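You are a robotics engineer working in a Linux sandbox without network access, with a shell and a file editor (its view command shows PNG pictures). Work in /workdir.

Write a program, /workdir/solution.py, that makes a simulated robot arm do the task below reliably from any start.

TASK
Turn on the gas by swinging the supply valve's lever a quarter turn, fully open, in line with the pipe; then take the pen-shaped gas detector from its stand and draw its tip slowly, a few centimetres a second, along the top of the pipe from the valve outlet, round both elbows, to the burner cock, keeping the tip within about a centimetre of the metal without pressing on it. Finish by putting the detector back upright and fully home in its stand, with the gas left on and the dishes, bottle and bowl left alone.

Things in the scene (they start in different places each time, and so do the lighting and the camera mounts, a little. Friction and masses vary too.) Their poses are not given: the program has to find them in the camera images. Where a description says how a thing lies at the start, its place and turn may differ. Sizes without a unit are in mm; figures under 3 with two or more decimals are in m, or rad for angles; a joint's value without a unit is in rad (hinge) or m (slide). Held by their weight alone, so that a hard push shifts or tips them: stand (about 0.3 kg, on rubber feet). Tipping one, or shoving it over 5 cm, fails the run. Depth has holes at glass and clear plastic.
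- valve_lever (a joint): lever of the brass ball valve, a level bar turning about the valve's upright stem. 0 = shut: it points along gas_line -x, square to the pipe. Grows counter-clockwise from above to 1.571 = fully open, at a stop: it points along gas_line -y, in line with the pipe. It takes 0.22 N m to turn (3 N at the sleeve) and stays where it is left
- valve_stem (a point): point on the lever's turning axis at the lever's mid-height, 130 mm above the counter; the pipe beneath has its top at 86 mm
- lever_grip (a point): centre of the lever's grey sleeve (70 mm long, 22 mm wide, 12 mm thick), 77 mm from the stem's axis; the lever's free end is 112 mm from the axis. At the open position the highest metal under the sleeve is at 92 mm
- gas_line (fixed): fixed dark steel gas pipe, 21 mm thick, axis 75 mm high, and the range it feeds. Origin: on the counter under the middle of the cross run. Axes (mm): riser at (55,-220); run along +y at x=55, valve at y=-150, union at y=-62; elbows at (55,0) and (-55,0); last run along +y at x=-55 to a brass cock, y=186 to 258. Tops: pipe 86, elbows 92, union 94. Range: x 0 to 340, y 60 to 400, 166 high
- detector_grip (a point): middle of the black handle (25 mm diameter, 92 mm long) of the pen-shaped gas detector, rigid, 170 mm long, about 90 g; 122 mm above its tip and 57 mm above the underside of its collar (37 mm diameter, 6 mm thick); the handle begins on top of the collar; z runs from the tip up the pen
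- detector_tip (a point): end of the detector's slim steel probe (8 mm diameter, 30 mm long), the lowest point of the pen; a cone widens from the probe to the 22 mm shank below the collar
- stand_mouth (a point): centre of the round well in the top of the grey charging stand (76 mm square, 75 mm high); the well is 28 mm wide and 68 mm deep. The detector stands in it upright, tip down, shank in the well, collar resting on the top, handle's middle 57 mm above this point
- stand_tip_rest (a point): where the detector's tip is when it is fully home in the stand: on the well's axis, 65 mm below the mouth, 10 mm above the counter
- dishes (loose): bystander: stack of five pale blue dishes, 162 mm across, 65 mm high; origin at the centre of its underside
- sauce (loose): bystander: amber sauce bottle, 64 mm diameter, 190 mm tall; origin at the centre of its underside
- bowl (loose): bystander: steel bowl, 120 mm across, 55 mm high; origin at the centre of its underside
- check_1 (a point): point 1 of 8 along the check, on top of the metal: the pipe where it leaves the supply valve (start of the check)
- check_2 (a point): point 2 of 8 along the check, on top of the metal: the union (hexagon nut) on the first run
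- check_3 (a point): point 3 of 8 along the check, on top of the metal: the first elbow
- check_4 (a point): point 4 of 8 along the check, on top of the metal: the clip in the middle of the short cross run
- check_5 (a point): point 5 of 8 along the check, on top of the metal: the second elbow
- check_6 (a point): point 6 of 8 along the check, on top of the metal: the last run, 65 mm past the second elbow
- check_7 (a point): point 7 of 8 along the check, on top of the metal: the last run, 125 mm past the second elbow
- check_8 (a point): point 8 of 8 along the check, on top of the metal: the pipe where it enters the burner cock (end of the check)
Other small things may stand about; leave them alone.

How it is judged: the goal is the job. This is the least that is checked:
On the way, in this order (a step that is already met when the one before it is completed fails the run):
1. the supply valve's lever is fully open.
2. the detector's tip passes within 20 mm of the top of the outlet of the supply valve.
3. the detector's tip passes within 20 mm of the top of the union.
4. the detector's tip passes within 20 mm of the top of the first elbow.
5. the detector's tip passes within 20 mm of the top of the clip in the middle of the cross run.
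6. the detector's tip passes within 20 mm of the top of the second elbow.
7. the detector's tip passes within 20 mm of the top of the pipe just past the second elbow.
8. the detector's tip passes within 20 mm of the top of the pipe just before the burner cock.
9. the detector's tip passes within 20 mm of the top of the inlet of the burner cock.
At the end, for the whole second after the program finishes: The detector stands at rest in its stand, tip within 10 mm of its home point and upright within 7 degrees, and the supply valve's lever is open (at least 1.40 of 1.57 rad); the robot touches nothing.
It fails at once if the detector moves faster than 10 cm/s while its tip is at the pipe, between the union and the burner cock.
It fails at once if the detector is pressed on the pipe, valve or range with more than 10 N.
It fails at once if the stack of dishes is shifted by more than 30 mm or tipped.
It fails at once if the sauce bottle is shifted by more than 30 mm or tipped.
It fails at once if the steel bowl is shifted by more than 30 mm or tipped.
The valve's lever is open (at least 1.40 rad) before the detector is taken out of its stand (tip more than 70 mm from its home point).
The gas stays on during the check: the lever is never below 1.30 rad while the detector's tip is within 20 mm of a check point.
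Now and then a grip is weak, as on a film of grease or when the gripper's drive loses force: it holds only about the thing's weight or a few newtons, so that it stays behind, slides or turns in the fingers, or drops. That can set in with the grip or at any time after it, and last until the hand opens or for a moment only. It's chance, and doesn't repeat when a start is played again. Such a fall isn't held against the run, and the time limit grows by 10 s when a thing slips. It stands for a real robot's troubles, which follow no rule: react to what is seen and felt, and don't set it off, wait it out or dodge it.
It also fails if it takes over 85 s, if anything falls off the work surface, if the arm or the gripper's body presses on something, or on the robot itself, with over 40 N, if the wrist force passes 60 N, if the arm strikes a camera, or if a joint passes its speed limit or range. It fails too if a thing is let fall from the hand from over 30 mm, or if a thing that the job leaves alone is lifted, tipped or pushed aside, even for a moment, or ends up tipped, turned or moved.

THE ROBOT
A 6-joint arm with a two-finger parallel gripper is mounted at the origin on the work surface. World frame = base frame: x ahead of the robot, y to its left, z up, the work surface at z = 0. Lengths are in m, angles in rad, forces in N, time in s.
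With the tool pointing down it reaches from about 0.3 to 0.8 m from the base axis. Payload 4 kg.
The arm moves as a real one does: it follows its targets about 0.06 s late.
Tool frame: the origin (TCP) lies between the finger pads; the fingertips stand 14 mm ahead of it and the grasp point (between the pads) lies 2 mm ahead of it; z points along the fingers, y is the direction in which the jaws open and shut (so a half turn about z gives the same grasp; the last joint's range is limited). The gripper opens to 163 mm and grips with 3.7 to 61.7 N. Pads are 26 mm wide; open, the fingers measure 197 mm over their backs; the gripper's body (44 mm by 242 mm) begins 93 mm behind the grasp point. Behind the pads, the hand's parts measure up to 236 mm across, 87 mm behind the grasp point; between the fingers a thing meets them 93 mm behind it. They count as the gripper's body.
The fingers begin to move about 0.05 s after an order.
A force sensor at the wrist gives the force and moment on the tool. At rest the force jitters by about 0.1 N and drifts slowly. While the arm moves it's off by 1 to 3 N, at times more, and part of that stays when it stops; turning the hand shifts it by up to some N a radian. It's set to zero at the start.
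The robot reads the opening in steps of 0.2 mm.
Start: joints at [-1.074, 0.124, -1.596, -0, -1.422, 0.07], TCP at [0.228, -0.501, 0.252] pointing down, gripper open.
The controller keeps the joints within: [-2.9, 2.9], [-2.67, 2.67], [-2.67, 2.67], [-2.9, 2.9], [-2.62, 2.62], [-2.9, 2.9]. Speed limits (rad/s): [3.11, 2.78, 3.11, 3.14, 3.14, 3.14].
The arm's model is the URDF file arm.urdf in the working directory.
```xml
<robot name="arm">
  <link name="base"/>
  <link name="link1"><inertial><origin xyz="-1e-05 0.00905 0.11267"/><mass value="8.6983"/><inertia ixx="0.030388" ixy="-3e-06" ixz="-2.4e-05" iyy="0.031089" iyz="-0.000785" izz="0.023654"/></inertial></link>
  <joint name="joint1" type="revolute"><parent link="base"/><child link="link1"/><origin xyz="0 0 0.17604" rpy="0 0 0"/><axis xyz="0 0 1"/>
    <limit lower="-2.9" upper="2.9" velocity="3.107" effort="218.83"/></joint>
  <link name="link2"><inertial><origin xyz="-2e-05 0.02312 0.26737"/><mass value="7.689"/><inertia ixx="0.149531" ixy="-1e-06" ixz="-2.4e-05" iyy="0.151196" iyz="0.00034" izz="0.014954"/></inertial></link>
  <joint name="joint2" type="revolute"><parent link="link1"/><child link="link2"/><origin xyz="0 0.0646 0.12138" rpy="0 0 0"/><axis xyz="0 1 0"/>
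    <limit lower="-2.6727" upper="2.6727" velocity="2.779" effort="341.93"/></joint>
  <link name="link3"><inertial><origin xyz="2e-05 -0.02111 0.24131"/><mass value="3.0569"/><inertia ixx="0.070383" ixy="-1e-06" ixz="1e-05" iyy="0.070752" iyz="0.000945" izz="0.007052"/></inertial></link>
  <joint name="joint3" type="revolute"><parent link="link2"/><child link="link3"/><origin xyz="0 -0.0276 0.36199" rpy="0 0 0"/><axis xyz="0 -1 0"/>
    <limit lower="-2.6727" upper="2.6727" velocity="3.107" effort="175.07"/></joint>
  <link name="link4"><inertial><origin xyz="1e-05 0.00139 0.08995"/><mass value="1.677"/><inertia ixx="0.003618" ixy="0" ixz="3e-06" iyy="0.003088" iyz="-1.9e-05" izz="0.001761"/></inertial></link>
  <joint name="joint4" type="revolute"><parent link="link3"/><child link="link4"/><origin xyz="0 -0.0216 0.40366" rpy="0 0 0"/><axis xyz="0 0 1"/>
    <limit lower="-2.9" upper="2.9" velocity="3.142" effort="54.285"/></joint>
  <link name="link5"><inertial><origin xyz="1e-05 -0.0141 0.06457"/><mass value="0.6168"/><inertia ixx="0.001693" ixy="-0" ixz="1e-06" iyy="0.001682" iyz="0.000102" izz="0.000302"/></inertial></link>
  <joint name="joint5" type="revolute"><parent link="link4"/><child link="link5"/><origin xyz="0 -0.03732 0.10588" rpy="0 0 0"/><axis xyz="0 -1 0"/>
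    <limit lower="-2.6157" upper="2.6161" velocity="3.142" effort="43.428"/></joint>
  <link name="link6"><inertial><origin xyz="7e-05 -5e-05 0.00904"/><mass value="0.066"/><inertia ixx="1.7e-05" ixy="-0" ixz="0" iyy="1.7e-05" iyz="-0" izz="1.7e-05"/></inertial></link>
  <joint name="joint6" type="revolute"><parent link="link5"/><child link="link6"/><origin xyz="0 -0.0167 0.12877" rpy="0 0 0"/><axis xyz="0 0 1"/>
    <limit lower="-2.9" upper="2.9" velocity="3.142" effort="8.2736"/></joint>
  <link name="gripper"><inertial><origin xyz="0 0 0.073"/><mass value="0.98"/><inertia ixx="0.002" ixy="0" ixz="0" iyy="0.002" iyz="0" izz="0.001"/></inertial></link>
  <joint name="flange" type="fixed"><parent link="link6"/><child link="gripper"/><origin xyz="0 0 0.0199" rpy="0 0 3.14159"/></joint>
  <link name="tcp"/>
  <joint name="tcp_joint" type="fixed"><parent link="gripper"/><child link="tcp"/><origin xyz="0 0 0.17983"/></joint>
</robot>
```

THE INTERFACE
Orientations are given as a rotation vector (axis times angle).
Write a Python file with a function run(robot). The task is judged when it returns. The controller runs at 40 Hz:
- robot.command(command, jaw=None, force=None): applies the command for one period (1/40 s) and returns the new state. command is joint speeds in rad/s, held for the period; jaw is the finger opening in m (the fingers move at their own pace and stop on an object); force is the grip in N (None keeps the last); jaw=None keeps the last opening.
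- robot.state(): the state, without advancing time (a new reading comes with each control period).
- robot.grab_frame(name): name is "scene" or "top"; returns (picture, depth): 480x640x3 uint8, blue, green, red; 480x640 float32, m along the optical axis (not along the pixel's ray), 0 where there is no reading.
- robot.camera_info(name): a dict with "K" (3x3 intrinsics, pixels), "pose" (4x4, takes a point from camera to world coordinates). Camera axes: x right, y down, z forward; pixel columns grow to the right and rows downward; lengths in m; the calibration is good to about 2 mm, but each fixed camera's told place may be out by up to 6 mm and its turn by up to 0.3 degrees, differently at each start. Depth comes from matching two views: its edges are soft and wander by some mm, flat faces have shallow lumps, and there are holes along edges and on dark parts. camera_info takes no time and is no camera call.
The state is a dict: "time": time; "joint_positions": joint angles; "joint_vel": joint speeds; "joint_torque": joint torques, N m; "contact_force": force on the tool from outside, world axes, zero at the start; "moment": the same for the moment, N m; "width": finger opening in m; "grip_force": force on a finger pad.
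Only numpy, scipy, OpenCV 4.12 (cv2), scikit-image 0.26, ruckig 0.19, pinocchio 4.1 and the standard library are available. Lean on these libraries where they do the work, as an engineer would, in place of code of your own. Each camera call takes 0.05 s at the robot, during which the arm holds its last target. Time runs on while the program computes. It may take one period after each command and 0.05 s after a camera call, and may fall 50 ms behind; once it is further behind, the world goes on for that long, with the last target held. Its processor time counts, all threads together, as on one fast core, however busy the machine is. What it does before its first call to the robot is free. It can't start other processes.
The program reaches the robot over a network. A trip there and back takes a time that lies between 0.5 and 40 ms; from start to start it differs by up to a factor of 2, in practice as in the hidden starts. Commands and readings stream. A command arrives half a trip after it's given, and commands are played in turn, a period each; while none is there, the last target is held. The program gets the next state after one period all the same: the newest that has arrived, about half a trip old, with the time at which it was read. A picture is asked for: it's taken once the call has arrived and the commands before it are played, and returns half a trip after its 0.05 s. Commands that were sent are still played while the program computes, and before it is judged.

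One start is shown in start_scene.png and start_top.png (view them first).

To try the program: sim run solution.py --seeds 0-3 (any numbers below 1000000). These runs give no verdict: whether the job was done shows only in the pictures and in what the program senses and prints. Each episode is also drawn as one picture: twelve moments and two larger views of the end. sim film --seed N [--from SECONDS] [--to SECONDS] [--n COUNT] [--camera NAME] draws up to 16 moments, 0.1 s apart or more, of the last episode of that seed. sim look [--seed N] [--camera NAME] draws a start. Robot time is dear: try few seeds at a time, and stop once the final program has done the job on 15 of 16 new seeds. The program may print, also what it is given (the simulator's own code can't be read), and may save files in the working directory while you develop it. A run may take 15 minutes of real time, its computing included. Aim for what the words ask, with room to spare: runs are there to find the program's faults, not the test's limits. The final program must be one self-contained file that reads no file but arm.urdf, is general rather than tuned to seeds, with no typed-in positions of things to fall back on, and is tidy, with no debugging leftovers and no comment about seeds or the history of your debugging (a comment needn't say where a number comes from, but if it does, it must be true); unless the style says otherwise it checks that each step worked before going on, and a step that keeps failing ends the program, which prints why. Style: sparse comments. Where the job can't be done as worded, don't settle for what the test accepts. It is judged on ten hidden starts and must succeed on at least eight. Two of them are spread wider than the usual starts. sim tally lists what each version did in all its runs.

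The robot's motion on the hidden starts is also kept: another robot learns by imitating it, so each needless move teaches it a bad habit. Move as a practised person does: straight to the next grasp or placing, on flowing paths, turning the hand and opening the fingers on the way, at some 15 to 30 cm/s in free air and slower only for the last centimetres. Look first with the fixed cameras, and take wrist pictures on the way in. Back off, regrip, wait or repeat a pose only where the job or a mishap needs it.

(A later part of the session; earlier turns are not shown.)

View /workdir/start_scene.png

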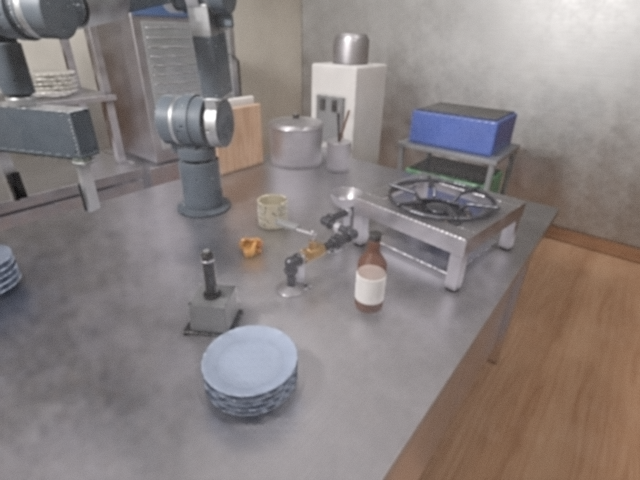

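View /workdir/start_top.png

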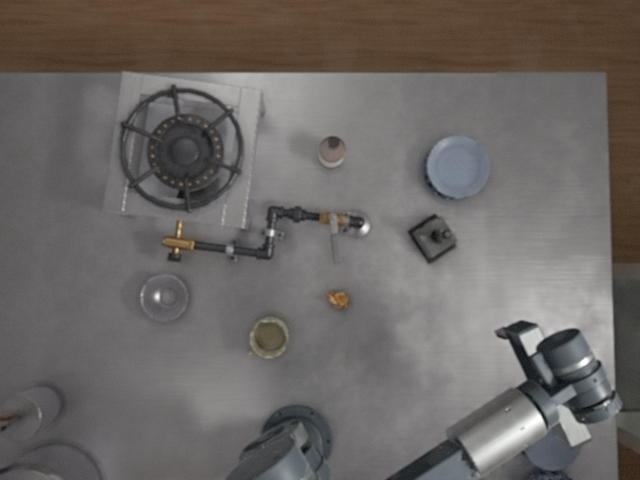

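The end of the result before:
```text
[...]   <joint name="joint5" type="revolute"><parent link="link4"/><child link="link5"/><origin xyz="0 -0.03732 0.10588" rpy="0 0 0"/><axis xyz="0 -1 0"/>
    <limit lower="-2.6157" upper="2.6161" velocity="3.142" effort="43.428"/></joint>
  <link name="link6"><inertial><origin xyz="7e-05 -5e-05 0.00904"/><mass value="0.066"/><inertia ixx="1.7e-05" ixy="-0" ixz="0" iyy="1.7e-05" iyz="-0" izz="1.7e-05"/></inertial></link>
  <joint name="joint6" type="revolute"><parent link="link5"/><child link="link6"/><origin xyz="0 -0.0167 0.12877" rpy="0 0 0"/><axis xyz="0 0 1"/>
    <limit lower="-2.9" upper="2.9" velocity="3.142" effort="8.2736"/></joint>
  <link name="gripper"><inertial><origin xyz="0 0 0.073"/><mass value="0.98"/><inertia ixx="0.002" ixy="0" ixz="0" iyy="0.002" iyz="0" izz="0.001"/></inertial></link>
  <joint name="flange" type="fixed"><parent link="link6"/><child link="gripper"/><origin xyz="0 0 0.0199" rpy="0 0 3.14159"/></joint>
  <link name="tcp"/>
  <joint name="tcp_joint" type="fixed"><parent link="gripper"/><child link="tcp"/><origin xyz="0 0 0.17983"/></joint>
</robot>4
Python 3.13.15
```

```bash
cd /workdir; for c in run look film tally; do sim $c --help; done; ls pics; sim tally
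```

```text
usage: sim run [-h] [--seeds SEEDS] [--film] program

positional arguments:
  program

options:
  -h, --help     show this help message and exit
  --seeds SEEDS
  --film
usage: sim look [-h] [--seed SEED] [--camera CAMERA]

options:
  -h, --help       show this help message and exit
  --seed SEED
  --camera CAMERA
usage: sim film [-h] [--seed SEED] [--from START] [--to STOP] [--n N]
                [--camera CAMERA]

options:
  -h, --help       show this help message and exit
  --seed SEED
  --from START
  --to STOP
  --n N
  --camera CAMERA
usage: sim tally [-h] [program]

positional arguments:
  program

options:
  -h, --help  show this help message and exit
no runs yet
```

```bash
cd /workdir; mkdir -p data; cat > cap.py <<'E'
import numpy as np, os, glob
def run(robot):
    d={}
    for n in ("top","scene"):
        i=robot.camera_info(n); d[n+"_K"]=i["K"]; d[n+"_pose"]=i["pose"]
        for k in range(3):
            p,z=robot.grab_frame(n); d[f"{n}_p{k}"]=p; d[f"{n}_z{k}"]=z
    s=robot.state(); print(s)
    h=int(abs(np.array(d["top_pose"])).sum()*1e6)%100000
    print("id",h, d["top_pose"], d["top_K"], d["scene_pose"], d["scene_K"])
    np.savez_compressed(f"data/cap_{h}.npz",**d)
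E
time sim run cap.py --seeds 0-11 > cap.log; head -60 cap.log; grep '\bid ' cap.log; ls data pics
```

```text
seed 0: ran (2.53 s, 0.68 s of it while the program computed)
  peaks (forces smoothed over 0.04 s; joint_speed as a share of its limit): {'wrist_N': 0.04, 'joint_speed': 0.0}
  printed:
    {'time': 0.525, 'joint_positions': array([-1.07369677e+00,  1.23903062e-01, -1.59704804e+00,  5.13734903e-05,
           -1.42180178e+00,  7.03012311e-02]), 'joint_vel': array([-1.41807060e-03, -1.17462152e-03, -1.39798476e-03,  6.46486892e-04,
           -9.21081000e-05,  1.75231325e-03]), 'joint_torque': array([-6.38466537e-02, -3.83532501e+01,  2.35293458e+01, -8.47379775e-01,
            1.69362991e-02, -8.32959777e-02]), 'contact_force': array([-0.0302593 , -0.03293464, -0.31520513]), 'moment': array([0.00019282, 0.00441266, 0.00451613]), 'grip_force': 0.0, 'width': 0.163328}
    id 63151 [[-7.35536878e-03 -9.97753736e-01  6.65836356e-02  4.55745084e-01]
     [-9.99971973e-01  7.24600635e-03 -1.88383716e-03 -4.63544002e-02]
     [ 1.39714012e-03 -6.65956257e-02 -9.97779069e-01  1.51448604e+00]
     [ 0.00000000e+00  0.00000000e+00  0.00000000e+00  1.00000000e+00]] [[570.53143231   0.         315.15289054]
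     [  0.         570.53143231 237.39918456]
     [  0.           0.           1.        ]] [[ 0.7953232   0.29698988 -0.52844869  1.08054177]
     [ 0.60618294 -0.38706144  0.69478463 -0.74768865]
     [ 0.00180189 -0.87291492 -0.48786914  0.59732341]
     [ 0.          0.          0.          1.        ]] [[387.52470909   0.         320.08568441]
     [  0.         387.52470909 236.22608533]
     [  0.           0.           1.        ]]
seed 1: ran (2.44 s, 0.62 s of it while the program computed)
  peaks (forces smoothed over 0.04 s; joint_speed as a share of its limit): {'wrist_N': 0.04, 'joint_speed': 0.0}
  printed:
    {'time': 0.5083, 'joint_positions': array([-1.07369557e+00,  1.23929446e-01, -1.59704906e+00,  4.97320209e-05,
           -1.42180039e+00,  7.03002595e-02]), 'joint_vel': array([ 1.60357854e-03, -2.65904618e-04, -9.13588737e-04,  2.70805273e-03,
           -2.48547171e-05,  2.92818455e-03]), 'joint_torque': array([-5.89175099e-02, -3.83605977e+01,  2.34928605e+01, -8.61096883e-01,
            1.22534069e-03, -5.24985370e-02]), 'contact_force': array([0.07484434, 0.38659095, 0.30208267]), 'moment': array([ 0.00067344,  0.00275776, -0.01094764]), 'grip_force': 0.0, 'width': 0.163328}
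    id 97526 [[-0.02015092 -0.99702355  0.07441758  0.43823906]
     [-0.9997922   0.02032435  0.00157384 -0.03578185]
     [-0.00308164 -0.0743704  -0.99722593  1.53554544]
     [ 0.          0.          0.          1.        ]] [[570.53143231   0.         315.15289054]
     [  0.         570.53143231 237.39918456]
     [  0.           0.           1.        ]] [[ 0.80302306  0.27567844 -0.52835155  1.08333519]
     [ 0.59588842 -0.3589009   0.71840597 -0.76910241]
     [ 0.00842319 -0.89173513 -0.45247929  0.55894883]
     [ 0.          0.          0.          1.        ]] [[387.52470909   0.         320.08568441]
     [  0.         387.52470909 236.22608533]
     [  0.           0.           1.        ]]
seed 2: ran (2.36 s, 0.53 s of it while the program computed)
  peaks (forces smoothed over 0.04 s; joint_speed as a share of its limit): {'wrist_N': 0.04, 'joint_speed': 0.0}
  printed:
    {'time': 0.5083, 'joint_positions': array([-1.07370482e+00,  1.23929944e-01, -1.59704561e+00,  4.96395337e-05,
           -1.42180277e+00,  7.02993938e-02]), 'joint_vel': array([-0.00242506, -0.0037289 , -0.0005614 ,  0.00052967,  0.00030542,
            0.00092262]), 'joint_torque': array([-6.73118647e-02, -3.83786016e+01,  2.34497960e+01, -8.71818093e-01,
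           -1.73307462e-02, -6.32984840e-04]), 'contact_force': array([-0.06887363, -0.10960158,  0.24560798]), 'moment': array([-2.88986275e-03, -3.51349151e-05,  9.31102532e-03]), 'grip_force': 0.0, 'width': 0.163328}
    id 17927 [[ 0.01461155 -0.997322    0.0716612   0.44966846]
     [-0.99967524 -0.01606731 -0.01978024 -0.01882655]
     [ 0.02087867 -0.07134891 -0.99723288  1.54085484]
     [ 0.          0.          0.          1.        ]] [[570.53143231   0.         315.15289054]
     [  0.         570.53143231 237.39918456]
     [  0.           0.           1.        ]] [[ 0.7909676   0.28174816 -0.5431282   1.09985009]
     [ 0.6114627  -0.39589396  0.6851141  -0.74153173]
     [-0.02199154 -0.87400569 -0.48541779  0.58309266]
     [ 0.          0.          0.          1.        ]] [[387.52470909   0.         320.08568441]
     [  0.         387.52470909 236.22608533]
     [  0.           0.           1.        ]]
seed 3: ran (2.43 s, 0.58 s of it while the program computed)
  peaks (forces smoothed over 0.04 s; joint_speed as a share of its limit): {'wrist_N': 0.04, 'joint_speed': 0.0}
  printed:
    {'time': 0.525, 'joint_positions': array([-1.07369949e+00,  1.23903760e-01, -1.59704709e+00,  4.70712361e-05,
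           -1.42179810e+00,  7.02962063e-02]), 'joint_vel': array([ 0.00044887,  0.00377025, -0.00089691, -0.0010939 ,  0.00094479,
           -0.00311912]), 'joint_torque': array([-5.30925931e-02, -3.83634874e+01,  2.35637645e+01, -8.12949058e-01,
    id 63151 [[-7.35536878e-03 -9.97753736e-01  6.65836356e-02  4.55745084e-01]
    id 97526 [[-0.02015092 -0.99702355  0.07441758  0.43823906]
    id 17927 [[ 0.01461155 -0.997322    0.0716612   0.44966846]
    id 91022 [[ 0.02341432 -0.99864292  0.0465198   0.46269818]
    id 23722 [[ 0.01206206 -0.99693116  0.07734834  0.43929513]
    id 80132 [[-0.01620768 -0.9979073   0.06259652  0.44819235]
    id 89479 [[ 0.01273158 -0.99847246  0.05376481  0.47535897]
    id 30820 [[ 0.02984887 -0.99656109  0.07729837  0.43503535]
    id 18374 [[ 0.02301824 -0.99834012  0.05279354  0.47019194]
    id 27983 [[-0.02715257 -0.99685314  0.07447519  0.44860499]
    id 92029 [[ 0.02438338 -0.99909994  0.03470956  0.4750458 ]
    id 1807 [[-0.0060255  -0.9976379   0.06842738  0.44520067]
data:
cap_17927.npz
cap_1807.npz
cap_18374.npz
cap_23722.npz
cap_27983.npz
cap_30820.npz
cap_63151.npz
cap_80132.npz
cap_89479.npz
cap_91022.npz
cap_92029.npz
cap_97526.npz

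pics:

real	0m23.857s
user	0m0.044s
sys	0m0.004s
```

```bash
cd /workdir; i=0; for h in $(grep '\bid ' cap.log | awk '{print $2}'); do mv data/cap_$h.npz data/s$i.npz; i=$((i+1)); done
cat > v.py <<'E'
import numpy as np, cv2
T=[];S=[]
for s in range(12):
    d=np.load(f"data/s{s}.npz"); T.append(d["top_p0"]); S.append(d["scene_p0"])
g=lambda L:np.vstack([np.hstack(L[i:i+3]) for i in range(0,12,3)])
cv2.imwrite("pics/tops.png",g(T)); cv2.imwrite("pics/scenes.png",g(S))
E
python v.py
```

View /workdir/pics/tops.png

View /workdir/pics/scenes.png

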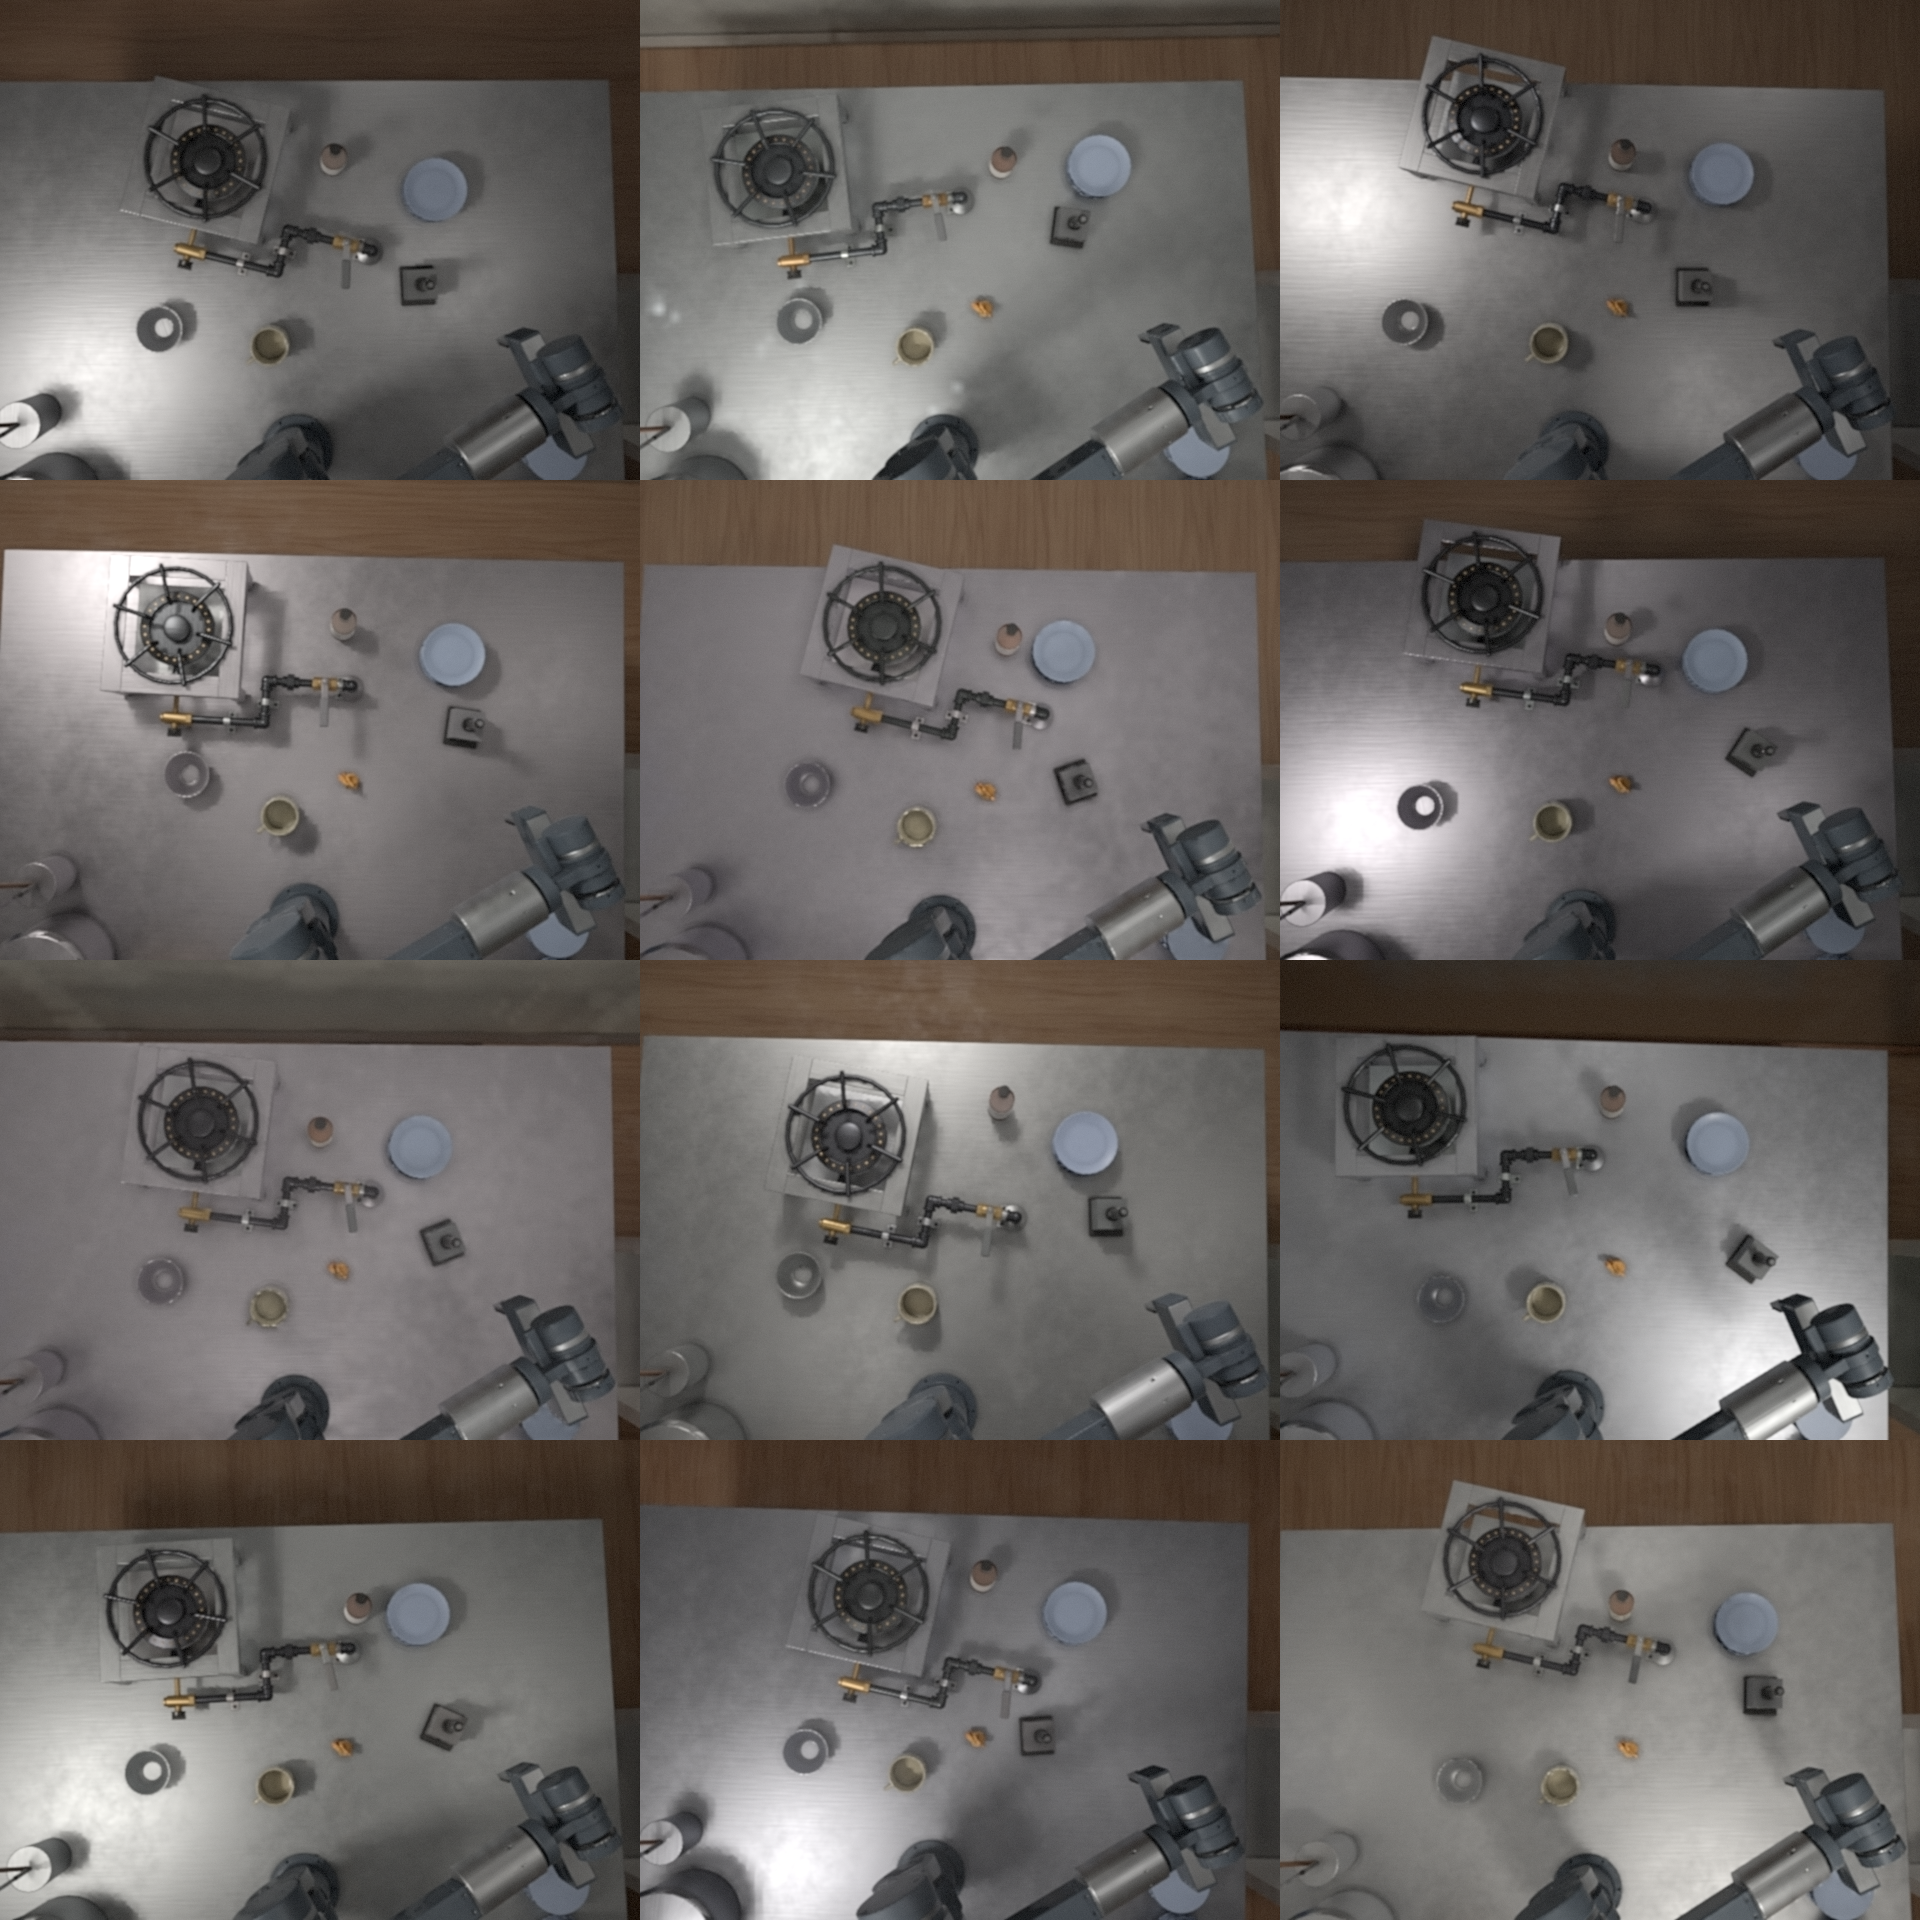

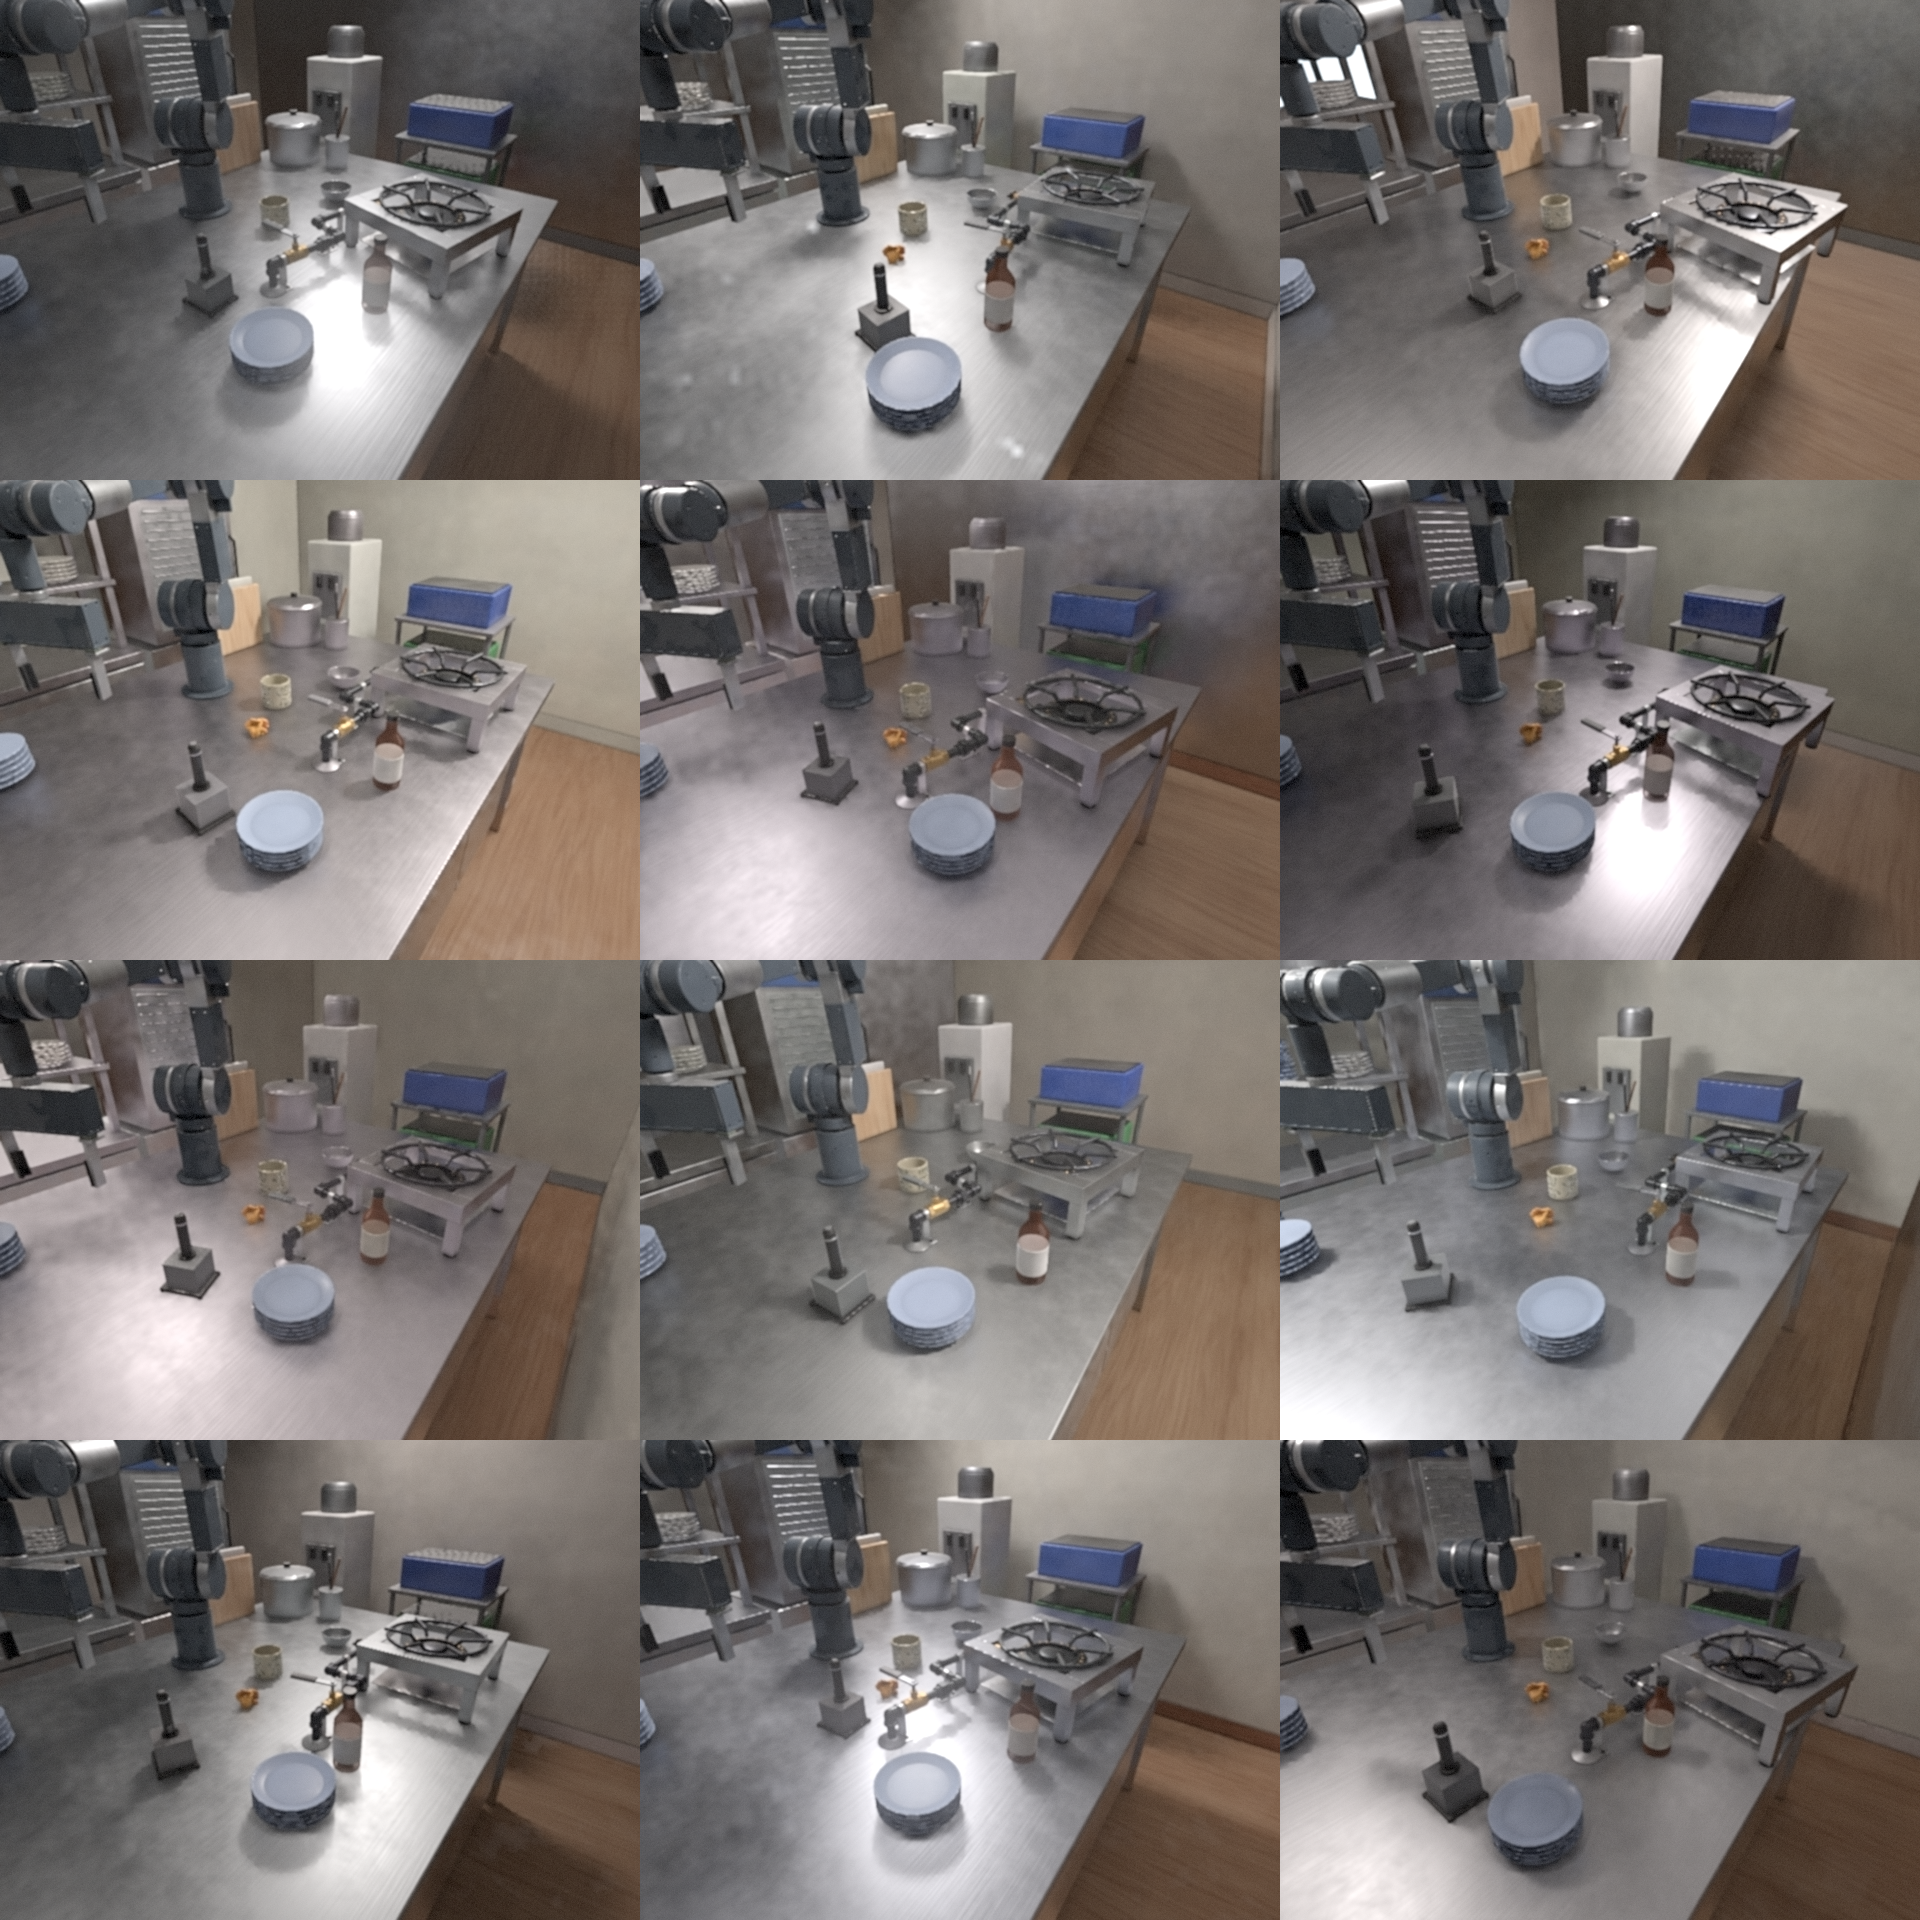

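```bash
cd /workdir; cat > v.py <<'E'
import numpy as np, cv2
def cloud(d,n,k):
    z=d[f"{n}_z{k}"];K=d[n+"_K"];T=d[n+"_pose"]
    v,u=np.mgrid[:480,:640]
    P=np.stack([(u-K[0,2])/K[0,0]*z,(v-K[1,2])/K[1,1]*z,z],-1)@T[:3,:3].T+T[:3,3]
    return P,z>0
def col(P,ok):
    c=cv2.applyColorMap(np.clip((P[...,2]+.02)/.22*255,0,255).astype(np.uint8),cv2.COLORMAP_TURBO); c[~ok]=0; return c
if __name__=="__main__":
  rows=[]
  for s in (0,3,5):
    d=np.load(f"data/s{s}.npz")
    P,ok=cloud(d,"top",0)
    up=lambda a:cv2.resize(a[130:330,140:500],None,fx=2.7,fy=2.7,interpolation=cv2.INTER_CUBIC)
    rows.append(np.hstack([up(d["top_p0"]),up(col(P,ok))]))
    z0,z1=d["top_z0"],d["top_z1"]; m=(z0>0)&(z1>0); print(np.std((z0-z1)[m]),np.median(abs(z0-z1)[m]), np.median(P[...,2][ok&(abs(P[...,2])<.03)]))
  cv2.imwrite("pics/a.png",np.vstack(rows))
  rows=[]
  for s in (0,3,5):
    d=np.load(f"data/s{s}.npz")
    P,ok=cloud(d,"scene",0)
    up=lambda a:cv2.resize(a[170:370,100:460],None,fx=2.7,fy=2.7,interpolation=cv2.INTER_CUBIC)
    rows.append(np.hstack([up(d["scene_p0"]),up(col(P,ok))]))
  cv2.imwrite("pics/b.png",np.vstack(rows))
E
python v.py
```

View /workdir/pics/a.png

View /workdir/pics/b.png

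```text
0.007431162 0.0038317442 0.0002279140848797656
0.0073187947 0.0038775206 -0.0013850107997579464
0.007935282 0.0038803816 -0.007375703113846166
```

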